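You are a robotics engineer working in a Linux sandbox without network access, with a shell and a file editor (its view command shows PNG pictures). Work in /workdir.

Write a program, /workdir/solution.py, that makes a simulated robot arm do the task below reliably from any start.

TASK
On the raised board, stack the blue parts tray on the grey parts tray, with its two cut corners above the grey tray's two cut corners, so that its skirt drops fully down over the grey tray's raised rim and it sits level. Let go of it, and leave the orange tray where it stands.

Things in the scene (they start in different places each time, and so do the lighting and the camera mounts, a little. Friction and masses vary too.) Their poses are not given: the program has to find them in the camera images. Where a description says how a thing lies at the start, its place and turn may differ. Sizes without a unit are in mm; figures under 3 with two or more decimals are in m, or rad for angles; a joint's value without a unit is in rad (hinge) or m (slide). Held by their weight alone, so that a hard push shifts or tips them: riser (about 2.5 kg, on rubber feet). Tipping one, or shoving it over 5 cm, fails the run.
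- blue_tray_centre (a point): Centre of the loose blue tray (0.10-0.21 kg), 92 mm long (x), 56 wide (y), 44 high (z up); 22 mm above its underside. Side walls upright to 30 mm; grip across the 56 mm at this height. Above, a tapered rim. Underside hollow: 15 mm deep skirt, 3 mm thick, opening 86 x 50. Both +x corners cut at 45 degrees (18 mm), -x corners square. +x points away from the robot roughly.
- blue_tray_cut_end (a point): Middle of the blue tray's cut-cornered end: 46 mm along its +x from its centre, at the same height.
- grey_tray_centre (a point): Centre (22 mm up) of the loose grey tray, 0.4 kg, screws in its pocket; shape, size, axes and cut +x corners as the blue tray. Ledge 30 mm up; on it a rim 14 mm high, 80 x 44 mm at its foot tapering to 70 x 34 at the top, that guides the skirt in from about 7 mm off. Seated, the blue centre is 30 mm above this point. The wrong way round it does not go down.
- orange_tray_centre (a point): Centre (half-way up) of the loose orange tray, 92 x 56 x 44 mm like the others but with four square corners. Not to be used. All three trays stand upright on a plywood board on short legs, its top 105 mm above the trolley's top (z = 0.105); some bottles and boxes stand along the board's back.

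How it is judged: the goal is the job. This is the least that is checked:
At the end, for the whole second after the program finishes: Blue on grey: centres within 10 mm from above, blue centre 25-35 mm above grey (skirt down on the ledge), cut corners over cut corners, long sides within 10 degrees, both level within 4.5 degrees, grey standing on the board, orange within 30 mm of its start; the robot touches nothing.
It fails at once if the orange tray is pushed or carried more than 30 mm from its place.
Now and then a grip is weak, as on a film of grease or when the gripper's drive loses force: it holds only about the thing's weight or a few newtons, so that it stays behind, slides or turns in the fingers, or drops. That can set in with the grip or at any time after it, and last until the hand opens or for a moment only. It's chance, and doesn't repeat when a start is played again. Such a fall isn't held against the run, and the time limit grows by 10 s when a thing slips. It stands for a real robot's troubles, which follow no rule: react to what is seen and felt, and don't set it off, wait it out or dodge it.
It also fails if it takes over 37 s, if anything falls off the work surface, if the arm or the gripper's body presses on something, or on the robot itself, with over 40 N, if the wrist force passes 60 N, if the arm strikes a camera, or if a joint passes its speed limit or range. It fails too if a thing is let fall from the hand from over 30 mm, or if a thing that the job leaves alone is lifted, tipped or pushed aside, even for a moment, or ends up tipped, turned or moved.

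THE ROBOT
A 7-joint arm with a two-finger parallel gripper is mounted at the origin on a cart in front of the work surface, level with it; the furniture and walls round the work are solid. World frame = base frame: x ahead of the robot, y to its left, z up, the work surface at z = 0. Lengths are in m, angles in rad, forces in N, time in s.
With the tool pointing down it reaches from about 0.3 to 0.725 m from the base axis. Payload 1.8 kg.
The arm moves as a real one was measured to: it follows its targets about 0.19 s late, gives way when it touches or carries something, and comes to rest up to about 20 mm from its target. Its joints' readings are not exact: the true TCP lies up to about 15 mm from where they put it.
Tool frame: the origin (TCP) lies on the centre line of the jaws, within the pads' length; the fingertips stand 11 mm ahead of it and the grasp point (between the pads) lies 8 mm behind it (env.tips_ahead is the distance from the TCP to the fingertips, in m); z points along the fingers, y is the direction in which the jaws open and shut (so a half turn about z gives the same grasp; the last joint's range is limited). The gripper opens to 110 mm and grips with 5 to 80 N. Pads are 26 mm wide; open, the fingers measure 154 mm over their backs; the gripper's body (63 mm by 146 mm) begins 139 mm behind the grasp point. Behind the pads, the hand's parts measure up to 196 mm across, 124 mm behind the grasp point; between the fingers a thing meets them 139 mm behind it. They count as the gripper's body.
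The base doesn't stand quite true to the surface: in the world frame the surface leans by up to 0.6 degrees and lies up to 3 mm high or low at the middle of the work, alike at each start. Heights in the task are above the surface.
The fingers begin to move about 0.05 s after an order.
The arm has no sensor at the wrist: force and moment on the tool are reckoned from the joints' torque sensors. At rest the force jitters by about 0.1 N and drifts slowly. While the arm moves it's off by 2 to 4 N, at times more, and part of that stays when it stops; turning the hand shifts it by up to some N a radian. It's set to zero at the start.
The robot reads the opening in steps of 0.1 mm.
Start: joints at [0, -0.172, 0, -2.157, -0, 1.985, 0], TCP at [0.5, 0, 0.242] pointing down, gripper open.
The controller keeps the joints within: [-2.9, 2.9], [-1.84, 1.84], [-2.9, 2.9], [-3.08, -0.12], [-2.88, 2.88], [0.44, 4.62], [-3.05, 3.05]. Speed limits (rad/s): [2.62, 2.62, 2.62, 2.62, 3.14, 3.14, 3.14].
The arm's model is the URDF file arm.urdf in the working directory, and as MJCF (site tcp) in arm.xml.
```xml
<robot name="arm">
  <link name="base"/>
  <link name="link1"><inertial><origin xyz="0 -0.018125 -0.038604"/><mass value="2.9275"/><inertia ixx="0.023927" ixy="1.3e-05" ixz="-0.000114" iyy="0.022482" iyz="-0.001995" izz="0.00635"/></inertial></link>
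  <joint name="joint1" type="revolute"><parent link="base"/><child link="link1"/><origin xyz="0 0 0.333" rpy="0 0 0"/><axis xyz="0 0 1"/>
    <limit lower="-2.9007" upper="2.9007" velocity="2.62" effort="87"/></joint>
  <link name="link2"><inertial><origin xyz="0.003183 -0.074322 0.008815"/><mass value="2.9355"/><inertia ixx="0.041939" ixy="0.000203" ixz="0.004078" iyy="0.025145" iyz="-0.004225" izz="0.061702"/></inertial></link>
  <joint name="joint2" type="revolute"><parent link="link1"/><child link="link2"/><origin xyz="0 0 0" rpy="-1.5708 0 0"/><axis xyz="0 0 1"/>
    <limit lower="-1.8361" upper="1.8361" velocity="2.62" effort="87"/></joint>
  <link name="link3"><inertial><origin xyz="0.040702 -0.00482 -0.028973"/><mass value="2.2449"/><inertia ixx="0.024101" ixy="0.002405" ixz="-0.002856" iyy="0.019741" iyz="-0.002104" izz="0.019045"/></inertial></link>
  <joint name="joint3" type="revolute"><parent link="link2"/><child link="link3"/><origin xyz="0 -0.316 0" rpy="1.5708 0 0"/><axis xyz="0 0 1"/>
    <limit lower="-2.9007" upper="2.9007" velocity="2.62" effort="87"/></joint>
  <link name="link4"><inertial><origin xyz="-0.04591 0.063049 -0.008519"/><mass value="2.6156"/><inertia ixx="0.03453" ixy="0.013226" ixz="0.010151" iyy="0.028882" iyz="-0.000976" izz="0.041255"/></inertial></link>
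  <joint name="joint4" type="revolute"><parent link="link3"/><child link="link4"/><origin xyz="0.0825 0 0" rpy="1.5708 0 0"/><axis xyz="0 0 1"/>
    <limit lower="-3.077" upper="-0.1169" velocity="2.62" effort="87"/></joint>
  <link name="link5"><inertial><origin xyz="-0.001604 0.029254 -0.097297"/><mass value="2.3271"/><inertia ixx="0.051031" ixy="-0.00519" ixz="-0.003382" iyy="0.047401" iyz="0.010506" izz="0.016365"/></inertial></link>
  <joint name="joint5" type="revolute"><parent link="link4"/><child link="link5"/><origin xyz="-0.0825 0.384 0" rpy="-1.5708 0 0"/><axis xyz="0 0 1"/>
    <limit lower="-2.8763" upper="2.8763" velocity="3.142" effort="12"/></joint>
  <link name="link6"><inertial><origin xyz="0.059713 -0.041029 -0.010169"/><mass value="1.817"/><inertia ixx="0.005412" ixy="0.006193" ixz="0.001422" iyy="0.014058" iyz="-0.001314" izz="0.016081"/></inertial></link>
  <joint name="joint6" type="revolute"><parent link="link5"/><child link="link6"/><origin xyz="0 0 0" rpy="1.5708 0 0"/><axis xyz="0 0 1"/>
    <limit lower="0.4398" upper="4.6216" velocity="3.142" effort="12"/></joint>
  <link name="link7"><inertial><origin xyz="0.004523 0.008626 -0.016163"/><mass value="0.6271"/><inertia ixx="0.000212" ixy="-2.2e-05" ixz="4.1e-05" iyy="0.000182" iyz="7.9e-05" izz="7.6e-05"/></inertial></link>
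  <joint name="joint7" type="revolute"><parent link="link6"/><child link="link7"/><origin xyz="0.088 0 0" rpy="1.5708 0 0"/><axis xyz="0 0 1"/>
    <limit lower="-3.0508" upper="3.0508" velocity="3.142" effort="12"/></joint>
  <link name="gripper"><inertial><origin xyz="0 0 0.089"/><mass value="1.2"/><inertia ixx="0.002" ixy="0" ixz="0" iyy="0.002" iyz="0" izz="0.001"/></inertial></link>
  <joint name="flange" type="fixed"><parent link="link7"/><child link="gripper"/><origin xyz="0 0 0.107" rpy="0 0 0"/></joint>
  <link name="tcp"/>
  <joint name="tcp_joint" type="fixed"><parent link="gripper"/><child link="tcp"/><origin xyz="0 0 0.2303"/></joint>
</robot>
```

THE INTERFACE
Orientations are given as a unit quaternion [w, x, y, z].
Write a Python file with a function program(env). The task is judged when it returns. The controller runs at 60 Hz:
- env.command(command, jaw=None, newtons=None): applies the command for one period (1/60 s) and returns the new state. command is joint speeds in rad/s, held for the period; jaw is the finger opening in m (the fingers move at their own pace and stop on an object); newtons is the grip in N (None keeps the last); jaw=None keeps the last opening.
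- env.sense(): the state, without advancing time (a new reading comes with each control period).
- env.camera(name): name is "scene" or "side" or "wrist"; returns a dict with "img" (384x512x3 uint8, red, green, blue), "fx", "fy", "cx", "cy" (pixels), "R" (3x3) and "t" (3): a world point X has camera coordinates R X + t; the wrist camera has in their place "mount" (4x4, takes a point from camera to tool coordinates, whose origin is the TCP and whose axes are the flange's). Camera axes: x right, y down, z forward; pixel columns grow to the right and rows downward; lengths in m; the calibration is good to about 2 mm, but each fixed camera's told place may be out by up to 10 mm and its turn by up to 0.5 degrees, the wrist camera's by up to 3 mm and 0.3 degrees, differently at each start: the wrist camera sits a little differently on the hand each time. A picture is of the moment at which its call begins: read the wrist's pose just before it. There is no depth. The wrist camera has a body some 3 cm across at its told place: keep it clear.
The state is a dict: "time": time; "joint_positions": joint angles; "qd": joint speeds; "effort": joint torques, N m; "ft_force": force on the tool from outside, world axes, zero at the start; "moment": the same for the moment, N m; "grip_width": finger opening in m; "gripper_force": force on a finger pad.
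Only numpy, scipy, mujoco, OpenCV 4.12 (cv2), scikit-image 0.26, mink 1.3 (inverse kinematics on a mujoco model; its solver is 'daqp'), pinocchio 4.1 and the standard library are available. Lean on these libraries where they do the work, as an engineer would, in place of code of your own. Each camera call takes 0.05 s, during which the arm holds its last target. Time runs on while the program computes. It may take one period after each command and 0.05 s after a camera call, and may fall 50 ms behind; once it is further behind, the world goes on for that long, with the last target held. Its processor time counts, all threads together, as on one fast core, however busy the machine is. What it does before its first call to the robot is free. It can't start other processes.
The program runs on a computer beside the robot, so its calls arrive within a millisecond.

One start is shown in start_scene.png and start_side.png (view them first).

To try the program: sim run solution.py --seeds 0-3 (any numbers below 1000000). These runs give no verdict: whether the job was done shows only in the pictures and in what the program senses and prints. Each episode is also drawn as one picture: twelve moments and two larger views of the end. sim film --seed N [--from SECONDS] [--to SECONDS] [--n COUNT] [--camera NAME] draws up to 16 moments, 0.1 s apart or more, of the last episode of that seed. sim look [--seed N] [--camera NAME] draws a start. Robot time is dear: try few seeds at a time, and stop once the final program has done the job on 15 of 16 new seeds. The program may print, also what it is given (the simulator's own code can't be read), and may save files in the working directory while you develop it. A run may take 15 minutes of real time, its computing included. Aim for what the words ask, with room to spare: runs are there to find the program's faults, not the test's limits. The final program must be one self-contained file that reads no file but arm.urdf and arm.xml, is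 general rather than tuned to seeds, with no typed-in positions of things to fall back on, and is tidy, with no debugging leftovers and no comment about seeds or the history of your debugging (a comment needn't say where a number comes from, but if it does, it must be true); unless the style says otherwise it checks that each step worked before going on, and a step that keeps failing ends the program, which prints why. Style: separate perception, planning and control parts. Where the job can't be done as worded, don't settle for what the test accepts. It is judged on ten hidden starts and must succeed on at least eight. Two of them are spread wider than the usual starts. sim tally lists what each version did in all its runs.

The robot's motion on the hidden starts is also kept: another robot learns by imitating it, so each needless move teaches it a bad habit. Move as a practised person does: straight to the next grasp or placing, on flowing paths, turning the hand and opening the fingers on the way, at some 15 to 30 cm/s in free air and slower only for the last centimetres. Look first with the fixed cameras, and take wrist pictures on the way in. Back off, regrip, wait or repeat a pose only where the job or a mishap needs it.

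View /workdir/start_scene.png

View /workdir/start_side.png

```bash
cd /workdir; ls -la; cat arm.xml; sim --help; nproc
```

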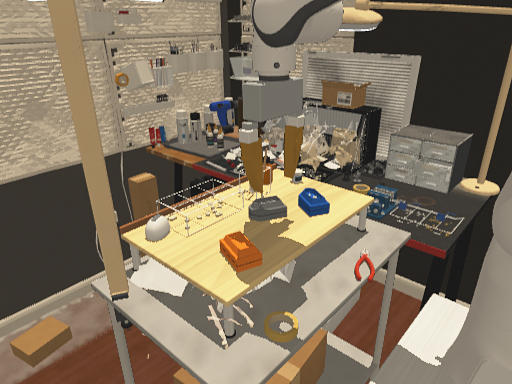

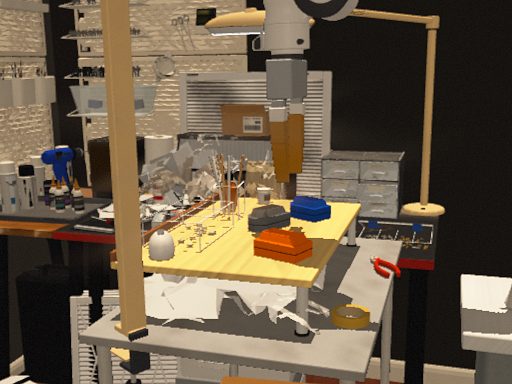

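```text
total 644
drwxr-xr-x  3 agent agent   4096 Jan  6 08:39 .
drwxr-xr-x 23 root  root    4096 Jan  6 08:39 ..
-rw-r--r--  1 agent agent   3548 Jan  1  1970 arm.urdf
-rw-r--r--  1 agent agent   2521 Jan  1  1970 arm.xml
drwxr-xr-x  2 agent agent   4096 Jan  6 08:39 pics
-rw-r--r--  1 agent agent 302534 Jan  1  1970 start_scene.png
-rw-r--r--  1 agent agent 333270 Jan  1  1970 start_side.png
<mujoco model="arm">
  <compiler angle="radian" eulerseq="XYZ"/>
  <worldbody>
    <body name="link1" pos="0 0 0.333" euler="0 0 0">
      <joint name="joint1" axis="0 0 1" range="-2.9007 2.9007" armature="0.0796"/>
      <inertial pos="0 -0.018125 -0.038604" mass="2.9275" fullinertia="0.023927 0.022482 0.00635 1.3e-05 -0.000114 -0.001995"/>
      <body name="link2" pos="0 0 0" euler="-1.5708 0 0">
        <joint name="joint2" axis="0 0 1" range="-1.8361 1.8361" armature="0.0638"/>
        <inertial pos="0.003183 -0.074322 0.008815" mass="2.9355" fullinertia="0.041939 0.025145 0.061702 0.000203 0.004078 -0.004225"/>
        <body name="link3" pos="0 -0.316 0" euler="1.5708 0 0">
          <joint name="joint3" axis="0 0 1" range="-2.9007 2.9007" armature="0.0486"/>
          <inertial pos="0.040702 -0.00482 -0.028973" mass="2.2449" fullinertia="0.024101 0.019741 0.019045 0.002405 -0.002856 -0.002104"/>
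          <body name="link4" pos="0.0825 0 0" euler="1.5708 0 0">
            <joint name="joint4" axis="0 0 1" range="-3.077 -0.1169" armature="0.003"/>
            <inertial pos="-0.04591 0.063049 -0.008519" mass="2.6156" fullinertia="0.03453 0.028882 0.041255 0.013226 0.010151 -0.000976"/>
            <body name="link5" pos="-0.0825 0.384 0" euler="-1.5708 0 0">
              <joint name="joint5" axis="0 0 1" range="-2.8763 2.8763" armature="0.0366"/>
              <inertial pos="-0.001604 0.029254 -0.097297" mass="2.3271" fullinertia="0.051031 0.047401 0.016365 -0.00519 -0.003382 0.010506"/>
              <body name="link6" pos="0 0 0" euler="1.5708 0 0">
                <joint name="joint6" axis="0 0 1" range="0.4398 4.6216" armature="0.018"/>
                <inertial pos="0.059713 -0.041029 -0.010169" mass="1.817" fullinertia="0.005412 0.014058 0.016081 0.006193 0.001422 -0.001314"/>
                <body name="link7" pos="0.088 0 0" euler="1.5708 0 0">
                  <joint name="joint7" axis="0 0 1" range="-3.0508 3.0508" armature="0.0182"/>
                  <inertial pos="0.004523 0.008626 -0.016163" mass="0.6271" fullinertia="0.000212 0.000182 7.6e-05 -2.2e-05 4.1e-05 7.9e-05"/>
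                  <body name="gripper" pos="0 0 0.107" euler="0 0 0">
                    <inertial pos="0 0 0.089" mass="1.2" diaginertia="0.002 0.002 0.001"/>
                    <site name="tcp" pos="0 0 0.2303"/>
                  </body>
                </body>
              </body>
            </body>
          </body>
        </body>
      </body>
    </body>
  </worldbody>
</mujoco>usage: sim [-h] {run,look,film,tally} ...

positional arguments:
  {run,look,film,tally}

options:
  -h, --help            show this help message and exit
4
```

```bash
cd /workdir; sim run --help; sim look --help; sim film --help; for s in 0 1 2 3; do for c in scene side wrist; do sim look --seed $s --camera $c; done; done; ls pics; python -c "import sys;print(sys.version)"; pip list 2>/dev/null
```

```text
usage: sim run [-h] [--seeds SEEDS] [--film] program

positional arguments:
  program

options:
  -h, --help     show this help message and exit
  --seeds SEEDS
  --film
usage: sim look [-h] [--seed SEED] [--camera CAMERA]

options:
  -h, --help       show this help message and exit
  --seed SEED
  --camera CAMERA
usage: sim film [-h] [--seed SEED] [--from START] [--to STOP] [--n N]
                [--camera CAMERA]

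options:
  -h, --help       show this help message and exit
  --seed SEED
  --from START
  --to STOP
  --n N
  --camera CAMERA
picture: /workdir/pics/look_1.png
picture: /workdir/pics/look_2.png
picture: /workdir/pics/look_3.png
picture: /workdir/pics/look_4.png
picture: /workdir/pics/look_5.png
picture: /workdir/pics/look_6.png
picture: /workdir/pics/look_7.png
picture: /workdir/pics/look_8.png
picture: /workdir/pics/look_9.png
picture: /workdir/pics/look_10.png
picture: /workdir/pics/look_11.png
picture: /workdir/pics/look_12.png
look_1.png
look_10.png
look_11.png
look_12.png
look_2.png
look_3.png
look_4.png
look_5.png
look_6.png
look_7.png
look_8.png
look_9.png
3.13.15 (main, Aug  5 2026, 12:25:43) [GCC 15.3.0]
```

```bash
cd /workdir; python -c "
import cv2,numpy as np
ims=[cv2.imread(f'pics/look_{i}.png') for i in range(1,13)]
print([i.shape for i in ims])
cv2.imwrite('m.png',np.vstack([np.hstack(ims[3*i:3*i+3]) for i in range(4)]))"
```

View /workdir/m.png

```text
[(384, 512, 3), (384, 512, 3), (384, 512, 3), (384, 512, 3), (384, 512, 3), (384, 512, 3), (384, 512, 3), (384, 512, 3), (384, 512, 3), (384, 512, 3), (384, 512, 3), (384, 512, 3)]
```

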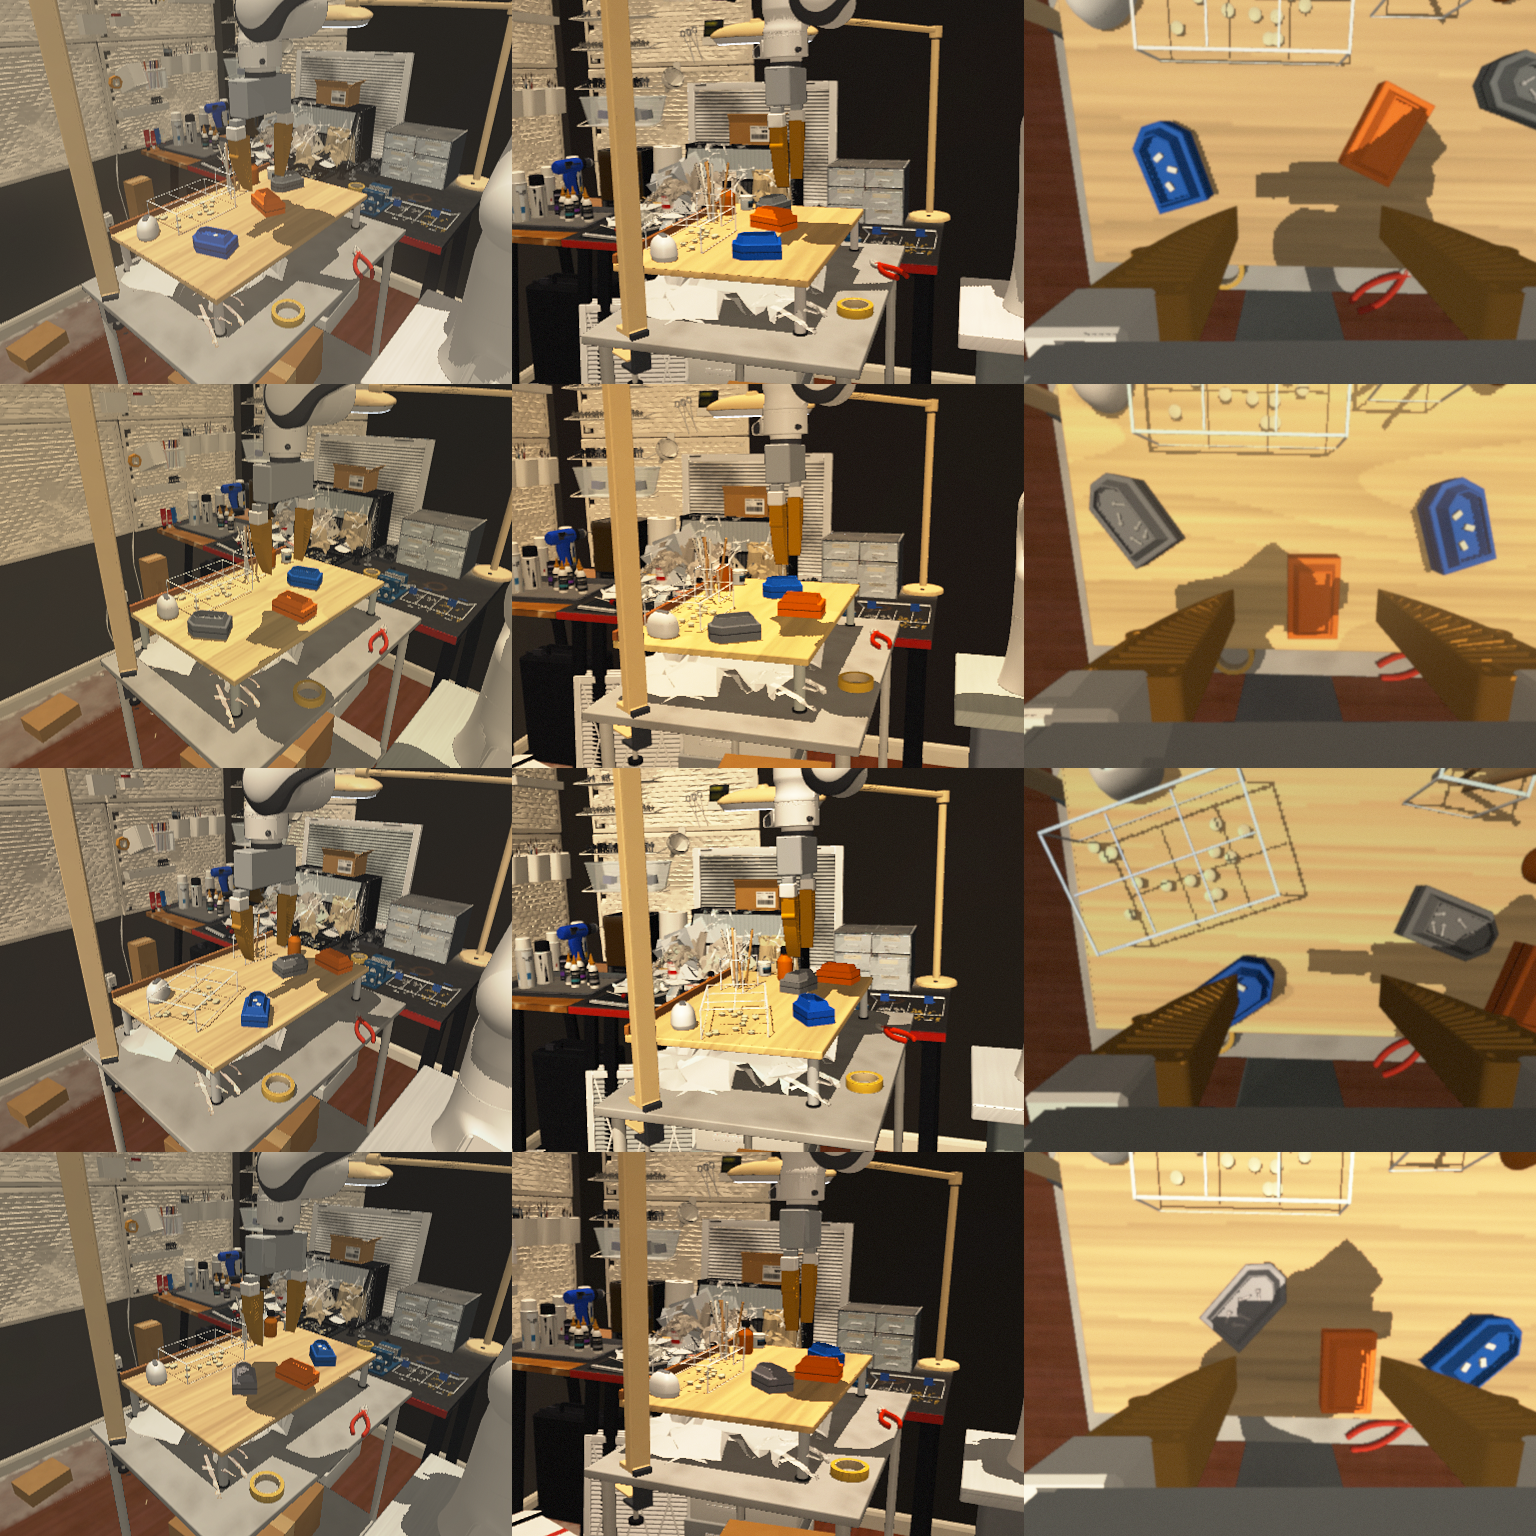

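```bash
cd /workdir; mkdir -p data; cat > probe0.py <<'E'
import pickle,time,numpy as np
def program(env):
    s=env.sense()
    d={c:env.camera(c) for c in ('scene','side','wrist')}
    d['s']=s
    np.set_printoptions(precision=4,suppress=True)
    print(s, env.tips_ahead, [a for a in dir(env) if not a.startswith('_')])
    for c in ('scene','side','wrist'): print(c,{k:v for k,v in d[c].items() if k!='img'})
    pickle.dump(d,open(f'data/start_{int(time.time()*1000)}.pkl','wb'))
E
time sim run probe0.py --seeds 0-1; ls data
for s in $(seq 4 19); do sim look --seed $s --camera wrist; done | awk '{print $2}' > l.txt
python -c "
import cv2,numpy as np
ims=[cv2.imread(l.strip()) for l in open('l.txt')]
cv2.imwrite('m.png',np.vstack([np.hstack(ims[4*i:4*i+4]) for i in range(4)]))"
```

View /workdir/m.png

```text
seed 0: ran (1.45 s)
  peaks (forces smoothed over 0.04 s; joint_speed as a share of its limit): {'wrist_N': 0.03, 'joint_speed': 0.0}
  printed:
    {'time': 0.0, 'joint_positions': array([-0.    , -0.1691,  0.    , -2.1565, -0.    ,  1.9852,  0.    ]), 'qd': array([-0.0021, -0.0008, -0.002 , -0.0003,  0.0008,  0.0029,  0.0003]), 'effort': array([  0.1642, -27.4023,   0.0375,  25.2475,   0.7409,   2.6565,
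            -0.0161]), 'ft_force': array([0., 0., 0.]), 'moment': array([-0.0015, -0.001 , -0.0023]), 'gripper_force': 0.0, 'grip_width': 0.11044799999999999} 0.011 ['PlanningError', 'camera', 'command', 'sense', 'tips_ahead']
    scene {'fx': 378.7590711743257, 'fy': 378.7590711743257, 'cx': 258.4455712544259, 'cy': 195.07704425431112, 'R': array([[-0.7548, -0.6556, -0.0185],
           [-0.2614,  0.3266, -0.9083],
           [ 0.6016, -0.6808, -0.4179]]), 't': array([0.3805, 0.2984, 0.6584])}
    side {'fx': 619.8674700038796, 'fy': 619.8674700038796, 'cx': 254.86875371418398, 'cy': 202.2179714472951, 'R': array([[-0.9531, -0.3026, -0.0077],
           [-0.0526,  0.1907, -0.9802],
           [ 0.2981, -0.9338, -0.1977]]), 't': array([0.5193, 0.1884, 1.1668])}
    wrist {'fx': 297.8599961513521, 'fy': 297.8599961513521, 'cx': 258.2399689356252, 'cy': 190.99530193011958, 'mount': array([[ 0.0008, -0.9766, -0.2151,  0.07  ],
           [ 1.    ,  0.0009, -0.0002, -0.0192],
           [ 0.0004, -0.2151,  0.9766, -0.2085],
           [ 0.    ,  0.    ,  0.    ,  1.    ]])}
seed 1: ran (1.45 s)
  peaks (forces smoothed over 0.04 s; joint_speed as a share of its limit): {'wrist_N': 0.03, 'joint_speed': 0.0}
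  printed:
    {'time': 0.0, 'joint_positions': array([ 0.    , -0.1691, -0.    , -2.1565,  0.    ,  1.9852, -0.    ]), 'qd': array([-0.0019, -0.0001,  0.0018,  0.0014,  0.001 ,  0.0014,  0.0009]), 'effort': array([  0.1653, -27.3941,   0.0415,  25.2572,   0.7482,   2.6597,
            -0.0162]), 'ft_force': array([0., 0., 0.]), 'moment': array([ 0.0023, -0.0052,  0.0016]), 'gripper_force': 0.0, 'grip_width': 0.11044799999999999} 0.011 ['PlanningError', 'camera', 'command', 'sense', 'tips_ahead']
    scene {'fx': 378.7590711743257, 'fy': 378.7590711743257, 'cx': 258.4455712544259, 'cy': 195.07704425431112, 'R': array([[-0.7251, -0.6887, -0.0001],
           [-0.2891,  0.3045, -0.9076],
           [ 0.6251, -0.658 , -0.4199]]), 't': array([0.4175, 0.3084, 0.6477])}
    side {'fx': 619.8674700038796, 'fy': 619.8674700038796, 'cx': 254.86875371418398, 'cy': 202.2179714472951, 'R': array([[-0.9587, -0.2843, -0.0018],
           [-0.0601,  0.2087, -0.9761],
           [ 0.2778, -0.9358, -0.2172]]), 't': array([0.5139, 0.1892, 1.1851])}
    wrist {'fx': 297.8599961513521, 'fy': 297.8599961513521, 'cx': 258.2399689356252, 'cy': 190.99530193011958, 'mount': array([[ 0.0008, -0.9766, -0.2151,  0.07  ],
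           [ 1.    ,  0.0009, -0.0002, -0.0192],
           [ 0.0004, -0.2151,  0.9766, -0.2085],
           [ 0.    ,  0.    ,  0.    ,  1.    ]])}
2 run
start_1799225182355.pkl
start_1799225183047.pkl

real	0m15.990s
user	0m0.072s
sys	0m0.021s
```

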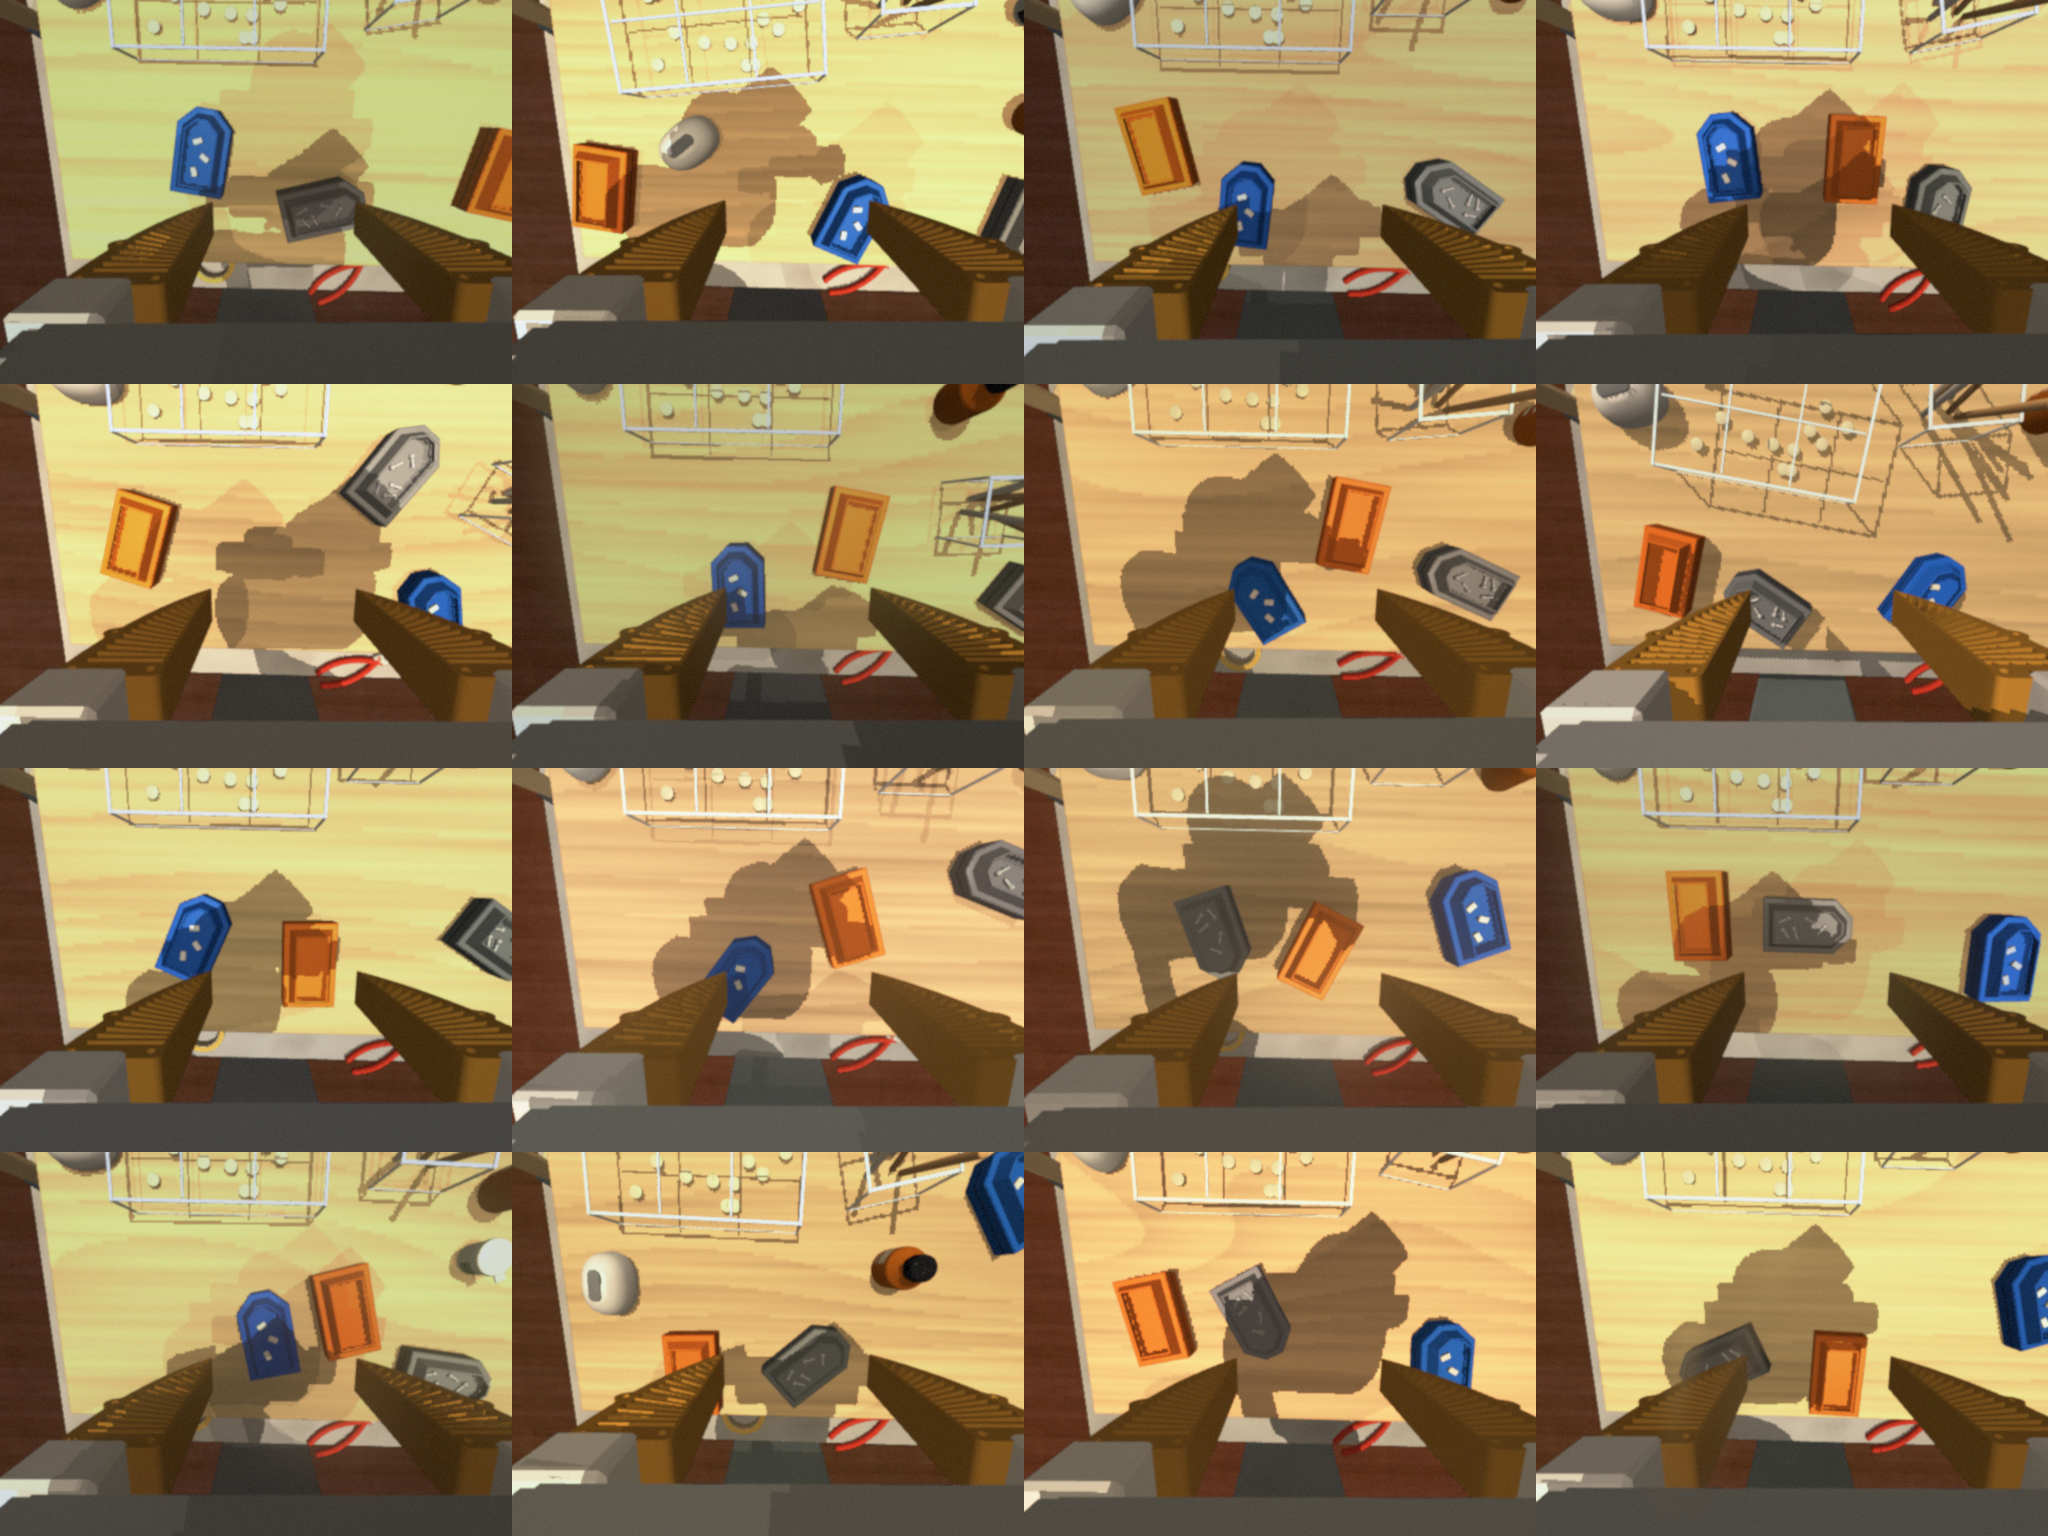

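```bash
cd /workdir; cat > probe1.py <<'E'
import pickle,time,numpy as np,mujoco,mink
from scipy.spatial.transform import Rotation as Ro
m=mujoco.MjModel.from_xml_path('arm.xml')
def program(env):
    cfg=mink.Configuration(m); s=env.sense(); cfg.update(s['joint_positions'])
    ft=mink.FrameTask('tcp','site',1,1); pt=mink.PostureTask(m,0.01); pt.set_target(cfg.q)
    T=cfg.get_transform_frame_to_world('tcp','site'); print(T.as_matrix())
    log=[];pics=[]
    def snap():
        s=env.sense(); d={'s':s}
        for c in('wrist','scene','side'): d[c]=env.camera(c)
        pics.append(d)
    snap()
    cur=np.r_[T.translation(),0]; R0=np.diag([1.,-1,-1])
    for goal,dur in [((.52,-.17,.19,0),1.2),((.53,.17,.19,.6),2.0),((.53,.17,.25,2.6),1.6),((.53,.17,.20,2.6),1.),((.535,.17,.20,2.6),.3),((.535,.175,.20,2.6),.3)]:
        goal=np.array(goal);n=int(dur*60)
        for i in range(n+50):
            u=min(1,(i+1)/n);u=u**3*(10-15*u+6*u*u);p=cur+(goal-cur)*u
            ft.set_target(mink.SE3.from_rotation_and_translation(mink.SO3.from_matrix(Ro.from_euler('z',p[3]).as_matrix()@R0),p[:3]))
            v=mink.solve_ik(cfg,[ft,pt],1/60,'daqp',1e-6); v=np.clip(v,-2.4,2.4);cfg.integrate_inplace(v,1/60)
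            s=env.command(v,jaw=.08 if goal[3]>0 else None); log.append((s,cfg.q.copy(),p))
        cur=goal; snap()
    pickle.dump((log,pics),open('data/probe1.pkl','wb'))
E
sim run probe1.py --seeds 1
cat > an1.py <<'E'
import pickle,numpy as np,mujoco,cv2
np.set_printoptions(precision=1,suppress=True,linewidth=200)
m=mujoco.MjModel.from_xml_path('arm.xml');d=mujoco.MjData(m)
def fk(q):
    d.qpos[:]=q;mujoco.mj_kinematics(m,d);return d.site_xpos[0].copy()
log,pics=pickle.load(open('data/probe1.pkl','rb'))
for s,q,p in log[::8]:
    print('%.2f'%s['time'],fk(q)*1e3,(fk(s['joint_positions'])-fk(q))*1e3,(s['joint_positions']-q)*1e3,s['ft_force'],round(s['grip_width'],3))
cv2.imwrite('m.png',np.vstack([np.hstack([cv2.resize(pics[i]['wrist']['img'][...,::-1],None,fx=2,fy=2,interpolation=cv2.INTER_CUBIC) for i in r]) for r in((1,2),(3,4))]))
E
python an1.py; python -c "import matplotlib"
```

View /workdir/m.png

```text
seed 1: ran (13.75 s)
  peaks (forces smoothed over 0.04 s; joint_speed as a share of its limit): {'wrist_N': 1.56, 'joint_speed': 0.66}
  printed:
    [[ 9.99997543e-01 -6.69407305e-07 -2.21685978e-03  4.99935765e-01]
     [-6.29362498e-07 -1.00000000e+00  1.80644502e-05  1.71617521e-06]
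     [-2.21685979e-03 -1.80630106e-05 -9.99997543e-01  2.40918156e-01]
     [ 0.00000000e+00  0.00000000e+00  0.00000000e+00  1.00000000e+00]]
seed 1 drawn, picture: /workdir/pics/film_3_1.png
1 run
0.17 [499.9  -0.  240.9] [ 0. -0.  0.] [-0.   2.1 -0.   2.8  0.  -2.9  0. ] [-0.2  0.1 -0. ] 0.11
0.30 [500.3  -2.7 240.1] [-0.3  2.7  0.8] [ 2.3  0.6  3.   3.3  0.6 -4.9  5. ] [-0.3  0.  -0. ] 0.11
0.43 [501.7 -15.2 236.4] [-1.8 14.7  4.5] [ 12.7  -6.8  15.6   4.9   3.  -14.   28. ] [-0.3  1.7  0.1] 0.11
0.57 [504.5 -39.2 229.2] [-4.9 33.5 10.6] [ 33.  -21.9  30.7   4.8   6.9 -31.3  69.9] [1.3 2.3 1. ] 0.11
0.70 [508.4 -71.7 219.4] [-7.8 50.4 16. ] [ 54.1 -41.7  39.2  -2.5   9.9 -46.5 102.5] [-0.6  2.1 -0.7] 0.11
0.83 [ 512.5 -106.8  208.9] [-8.8 56.6 18.1] [ 62.2 -59.9  38.9 -18.7   9.6 -47.5 113.7] [1.4 2.  1.2] 0.11
0.97 [ 516.1 -137.7  199.7] [-10.4  51.2  14.9] [ 59.3 -70.2  27.4 -40.3   5.9 -35.2 104.2] [0.3 1.5 1.2] 0.11
1.10 [ 518.7 -158.9  193.3] [-12.5  37.5   8.4] [ 47.9 -66.   10.8 -53.5   1.3 -19.2  80.2] [ 0.7  0.4 -1. ] 0.11
1.23 [ 519.8 -168.5  190.4] [-12.3  20.4   2.3] [ 31.6 -46.3  -3.7 -47.   -1.2  -7.9  50.9] [-0.2  1.1 -0.8] 0.11
1.37 [ 519.9 -169.9  190. ] [-10.5   7.   -2.2] [ 17.8 -23.7 -11.7 -31.9  -1.6  -2.3  28.4] [-0.3  0.5  1.1] 0.11
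1.50 [ 519.9 -169.9  190. ] [-8.4  3.6 -3.7] [ 14.2 -12.6 -12.6 -22.4  -1.6  -1.8  22.4] [0.2 1.3 0.4] 0.11
1.63 [ 519.9 -169.9  190. ] [-7.3  3.2 -3.2] [ 14.3 -11.  -12.6 -19.4  -1.6  -1.8  22.1] [0.3 1.6 0.4] 0.11
1.77 [ 519.9 -169.9  190. ] [-6.8  3.  -2.6] [ 14.3 -11.  -12.5 -18.2  -1.6  -1.8  22.1] [-0.1  1.1 -0.2] 0.11
1.90 [ 519.9 -169.9  190. ] [-6.8  3.  -2.5] [ 14.2 -11.1 -12.6 -18.1  -1.6  -1.8  22. ] [-0.5  0.7 -0.4] 0.11
2.03 [ 519.9 -169.9  190. ] [-6.7  3.  -2.5] [ 14.3 -11.1 -12.6 -18.   -1.6  -1.9  22. ] [-0.4  1.4  0. ] 0.11
2.17 [ 519.9 -169.9  190. ] [-6.8  3.  -2.5] [ 14.2 -11.  -12.6 -18.   -1.5  -1.8  22. ] [-0.9  1.1 -0.5] 0.11
2.45 [ 520.  -169.3  190. ] [-6.8  2.4 -2.5] [ 13.6 -10.5 -13.  -17.4  -1.5  -2.   21.9] [-0.7  1.7 -0.7] 0.096
2.58 [ 520.1 -164.4  190. ] [-6.9 -2.4 -2.5] [  8.8  -6.6 -16.8 -12.6  -0.7  -2.8  20.9] [-0.9  1.6 -0.6] 0.081
2.72 [ 520.5 -152.3  190. ] [ -6.9 -13.5  -2.5] [ -3.7   2.8 -24.3  -1.3   0.9  -4.9  17.1] [-0.7  1.2 -1.2] 0.08
2.85 [ 521.1 -131.7  190. ] [ -5.4 -27.6  -2.5] [-19.7  17.  -33.1  15.8   2.8  -7.8  12.9] [-0.1 -1.6  0.4] 0.08
2.98 [ 521.9 -102.7  190. ] [ -1.7 -40.7  -2.6] [-32.7  33.1 -43.   35.    4.2 -11.    9.7] [-0.4 -1.5 -0.4] 0.08
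3.12 [523.  -66.9 190. ] [  2.5 -50.7  -3.5] [-41.8  46.2 -52.2  48.5   4.  -13.6   6. ] [ 2.1 -0.6  0.2] 0.08
3.25 [524.2 -26.4 190. ] [  4.4 -56.7  -4.8] [-46.9  48.1 -59.3  47.9   2.1 -14.8   1.9] [ 2.4 -1.  -0.7] 0.08
3.38 [525.4  16.  190. ] [  4.6 -58.6  -5. ] [-47.4  37.6 -63.3  35.2  -0.5 -14.3  -2.1] [-0.2 -1.1  0.4] 0.08
3.52 [526.6  57.2 190. ] [  3.7 -56.8  -4.3] [-43.8  20.7 -63.3  16.8  -2.3 -12.2  -5.7] [ 1.7  1.4 -0. ] 0.08
3.65 [527.7  94.4 190. ] [  1.  -51.7  -4.1] [-36.7   1.8 -59.   -5.4  -2.3  -8.6  -8.9] [0.2 1.1 0.5] 0.08
3.78 [528.6 125.3 190. ] [ -4.1 -44.   -4. ] [-27.5 -19.2 -51.  -30.6  -0.3  -3.2 -11.6] [1.4 1.4 0.3] 0.08
3.92 [529.3 148.1 190. ] [ -8.7 -34.6  -2.7] [-17.5 -36.5 -40.7 -48.8   2.6   1.3 -13.5] [ 1.6  1.7 -0.5] 0.08
4.05 [529.7 162.3 190. ] [-10.  -23.7  -1. ] [ -7.8 -41.1 -29.7 -51.1   5.1   4.4 -14.7] [1.  1.5 0.1] 0.08
4.18 [529.9 168.7 190. ] [ -9.3 -13.1  -0.8] [  0.6 -33.9 -19.9 -42.6   6.5   5.8 -15.3] [ 1.7  1.1 -0.2] 0.08
4.32 [529.9 170.  190. ] [-7.9 -5.5 -1.6] [  6.2 -23.  -13.4 -31.9   6.7   6.2 -15.4] [1.  2.  0.1] 0.08
4.45 [529.9 170.  190. ] [-6.6 -3.1 -2.5] [  7.5 -16.  -11.6 -25.4   6.8   6.2 -15.4] [ 0.4  0.3 -0.9] 0.08
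4.58 [529.9 170.  190. ] [-6.  -2.8 -2.8] [  7.5 -13.5 -11.6 -23.1   6.8   6.2 -15.4] [ 0.7  0.8 -0.5] 0.08
4.72 [529.9 170.  190. ] [-5.8 -2.8 -2.6] [  7.5 -13.4 -11.6 -22.6   6.8   6.2 -15.4] [ 0.2  1.2 -0.5] 0.08
4.85 [529.9 170.  190. ] [-5.7 -2.7 -2.5] [  7.5 -13.4 -11.6 -22.3   6.8   6.2 -15.4] [0.8 1.3 0.4] 0.08
4.98 [529.9 170.  190. ] [-5.7 -2.7 -2.5] [  7.5 -13.4 -11.6 -22.3   6.8   6.2 -15.4] [0.5 0.5 0.4] 0.08
5.12 [529.9 170.  190. ] [-5.7 -2.7 -2.5] [  7.5 -13.4 -11.6 -22.3   6.8   6.2 -15.4] [0.9 1.2 0.8] 0.08
5.40 [529.9 170.  190.1] [-5.7 -2.7 -2.5] [  7.5 -13.3 -11.6 -22.4   6.8   6.4 -12.8] [0.9 1.4 1.2] 0.08
5.53 [529.9 170.  191.2] [-5.6 -2.8 -3.6] [  8.  -12.3 -12.1 -24.1   6.5   9.1  24.8] [1.  1.5 1.3] 0.08
5.67 [529.9 170.  194.4] [-5.3 -2.6 -6.5] [  9.4  -9.4 -13.2 -28.2   6.1  16.9 122.4] [0.3 1.1 0.2] 0.08
5.80 [529.9 170.1 200. ] [ -4.   -1.9 -10.6] [ 10.9  -4.5 -14.2 -33.8   5.2  30.4 235.1] [ 1.   1.  -1.4] 0.08
5.93 [529.9 170.1 207.6] [ -1.2  -0.9 -15.1] [ 12.    1.9 -14.8 -39.5   4.   48.9 339.8] [ 1.   2.4 -0.9] 0.08
6.07 [529.9 170.2 216.5] [  1.   -0.2 -19.2] [ 11.8   8.8 -14.3 -42.3   2.8  61.3 418.1] [ 1.7  3.3 -1.3] 0.08
6.20 [529.9 170.2 225.8] [  2.5   0.2 -21.7] [ 10.1  15.3 -12.4 -40.5   1.6  64.6 460. ] [-0.4  4.9 -0.6] 0.08
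6.33 [529.9 170.3 234.5] [  3.5   0.4 -22.1] [  7.4  18.7  -9.5 -36.8   0.7  62.6 473.4] [ 0.7  4.1 -1.3] 0.08
6.47 [529.8 170.3 241.6] [  3.8   0.4 -20.2] [  4.5  17.7  -6.4 -32.6  -0.1  56.7 435.6] [ 1.   4.3 -1.9] 0.08
6.60 [529.8 170.3 246.6] [  3.7   0.2 -16.7] [  2.1  14.3  -4.  -27.5  -0.4  48.2 327.8] [ 0.3  5.3 -1.2] 0.08
6.73 [529.8 170.3 249.2] [  3.5   0.1 -12.9] [  0.8  11.   -2.6 -21.7  -0.6  39.1 204.5] [-0.9  5.2 -1. ] 0.08
6.87 [529.8 170.3 249.9] [  3.4  -0.  -10. ] [  0.4   9.2  -2.1 -16.3  -0.7  31.6 102.6] [-0.5  6.1 -0.9] 0.08
7.00 [529.8 170.3 249.9] [ 3.5 -0.  -8.8] [  0.3   8.9  -2.1 -13.3  -0.7  28.   45.8] [ 0.5  5.2 -0.1] 0.08
7.13 [529.8 170.3 249.9] [ 3.2  0.1 -8.7] [  0.6   8.8  -2.1 -13.2  -0.7  27.2  27.6] [-1.8  4.5 -0.4] 0.08
7.27 [529.8 170.3 249.9] [ 3.1  0.2 -8.8] [  1.    8.9  -2.1 -13.1  -0.7  27.   22.3] [-1.8  4.5 -0.9] 0.08
7.40 [529.8 170.3 249.9] [ 3.1  0.3 -8.7] [  1.1   8.8  -2.1 -13.2  -0.7  27.   20.8] [-1.7  4.5 -0.5] 0.08
7.53 [529.8 170.3 249.9] [ 3.1  0.3 -8.8] [  1.1   8.9  -2.1 -13.2  -0.7  27.   20.4] [-2.3  4.6 -0.7] 0.08
7.67 [529.8 170.3 249.9] [ 3.   0.3 -8.8] [  1.2   8.9  -2.1 -13.2  -0.7  27.   20.2] [-2.2  4.5 -0.4] 0.08
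7.95 [529.8 170.3 249.9] [ 3.1  0.3 -8.7] [  1.2   8.9  -2.2 -13.1  -0.7  26.8  20.2] [-2.1  4.4 -0.3] 0.08
8.08 [529.8 170.3 247.6] [ 3.1  0.3 -6.5] [ 1.9  7.7 -2.9 -8.6 -0.5 21.3 20. ] [-1.9  4.4 -0.1] 0.08
8.22 [529.8 170.4 240.7] [3.1 0.3 0.5] [ 4.7  4.  -6.   5.   0.1  4.  19.6] [-2.   4.6 -0.3] 0.08
8.35 [529.9 170.4 229.6] [ 2.6  0.2 11.1] [ 10.1  -2.8 -11.7  24.5   1.2 -23.2  18.7] [-2.   4.2  0.3] 0.08
8.48 [529.9 170.4 217.3] [-0.8 -0.9 18.3] [ 17.5  -9.6 -19.6  37.4   2.9 -53.   17.5] [-0.1  5.4  2.4] 0.08
8.62 [529.9 170.4 207.1] [-3.3 -1.3 17.9] [ 24.8 -10.8 -26.8  36.9   4.7 -61.1  16.2] [-1.7  5.7  0.7] 0.08
8.75 [529.9 170.4 201.3] [-4.2 -0.3 10.9] [ 29.7  -4.6 -30.1  27.1   5.8 -49.   15.4] [-1.3  6.1  0.9] 0.08
8.88 [529.9 170.4 200. ] [-4.9  0.9  2.5] [ 31.1   4.1 -29.6  16.3   6.1 -32.7  15.1] [-1.2  5.1  0.6] 0.08
9.02 [529.9 170.4 200. ] [-5.2  1.4 -1.5] [ 31.1   8.3 -28.7  11.3   6.1 -24.9  15.2] [-0.8  4.9 -0.4] 0.08
9.15 [529.9 170.4 200. ] [-4.9  1.6 -1.6] [ 31.1   8.4 -28.6  10.9   6.1 -23.5  15.2] [-0.7  4.2  1. ] 0.08
9.28 [529.9 170.4 200. ] [-4.8  1.6 -1.6] [ 31.    8.4 -28.6  10.9   6.1 -23.1  15.1] [-1.   5.   0.7] 0.08
9.42 [529.9 170.4 200. ] [-4.8  1.6 -1.6] [ 31.1   8.4 -28.5  10.9   6.1 -22.9  15.1] [-1.1  5.   0.9] 0.08
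9.55 [529.9 170.4 200. ] [-4.7  1.6 -1.6] [ 31.1   8.4 -28.6  10.9   6.2 -22.9  15.2] [-1.   5.   0.8] 0.08
9.68 [529.9 170.4 200. ] [-4.8  1.6 -1.6] [ 31.1   8.4 -28.5  10.8   6.1 -22.9  15.2] [-1.2  5.   0.9] 0.08
9.97 [530.6 170.4 200. ] [-5.4  1.6 -1.6] [ 32.2   6.5 -29.4   8.5   6.6 -22.5  15.2] [-1.3  4.8  0.9] 0.08
10.10 [534.2 170.4 200. ] [-9.   1.6 -1.5] [ 41.4  -4.  -37.4  -4.2   9.1 -19.7  15.5] [-1.4  4.9  0.9] 0.08
10.23 [534.9 170.4 200. ] [-9.1  1.3 -1.4] [ 38.4  -6.  -35.   -6.6   9.6 -17.9  15.4] [-0.9  4.7  0.3] 0.08
10.37 [534.9 170.4 200. ] [-8.7  0.8 -1.3] [ 33.5  -6.  -31.3  -6.6   9.6 -17.2  15.4] [-0.9  4.9  0.5] 0.08
10.50 [534.9 170.4 200. ] [-8.5  0.6 -1.3] [ 31.9  -6.  -30.1  -6.6   9.6 -17.   15.4] [-0.9  5.5  1.2] 0.08
10.63 [534.9 170.4 200. ] [-8.6  0.7 -1.3] [ 31.6  -5.9 -29.7  -6.6   9.6 -17.   15.4] [-0.7  5.5  0.7] 0.08
10.77 [534.9 170.4 200. ] [-8.6  0.8 -1.3] [ 31.7  -5.9 -29.5  -6.6   9.6 -17.   15.4] [-0.5  5.   0.6] 0.08
10.90 [534.9 170.4 200. ] [-8.6  0.8 -1.3] [ 31.7  -5.9 -29.5  -6.6   9.6 -17.   15.4] [-0.3  5.1  0.9] 0.08
11.18 [534.9 170.4 200. ] [-8.6  0.8 -1.3] [ 31.6  -6.  -29.5  -6.6   9.7 -16.9  15.4] [-0.3  5.3  0.6] 0.08
11.32 [534.9 172.9 200. ] [-8.6 -1.7 -1.3] [ 30.9  -8.3 -33.2  -9.4  10.3 -16.4  10.7] [-0.2  5.2  0.8] 0.08
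11.45 [534.9 175.4 200. ] [-8.8 -3.2 -1.4] [ 30.8 -10.5 -35.8 -12.2  11.  -15.5   5.9] [-0.3  4.3  0.8] 0.08
11.58 [534.9 175.4 200. ] [-9.4 -0.8 -1.5] [ 30.8 -10.1 -31.4 -12.3  11.1 -14.8   5.9] [-0.   5.3 -0.2] 0.08
11.72 [534.9 175.4 200. ] [-9.8  0.4 -1.7] [ 30.8  -9.7 -29.1 -12.3  11.1 -14.5   5.9] [-1.3  4.  -0.6] 0.08
11.85 [534.9 175.4 200. ] [-9.8  0.4 -1.7] [ 30.7  -9.7 -29.  -12.3  11.1 -14.5   5.9] [-1.3  3.5 -0.5] 0.08
11.98 [534.9 175.4 200. ] [-9.7  0.2 -1.7] [ 30.3  -9.6 -29.  -12.3  11.1 -14.5   5.9] [-0.9  3.6 -0.7] 0.08
12.12 [534.9 175.4 200. ] [-9.7  0.2 -1.7] [ 30.2  -9.6 -29.  -12.2  11.1 -14.5   6. ] [-0.9  3.5 -0.4] 0.08
12.25 [534.9 175.4 200. ] [-9.6  0.2 -1.7] [ 30.2  -9.6 -29.  -12.2  11.1 -14.4   5.9] [-0.8  3.6 -0.4] 0.08
Traceback (most recent call last):
  File "<string>", line 1, in <module>
    import matplotlib
ModuleNotFoundError: No module named 'matplotlib'
```

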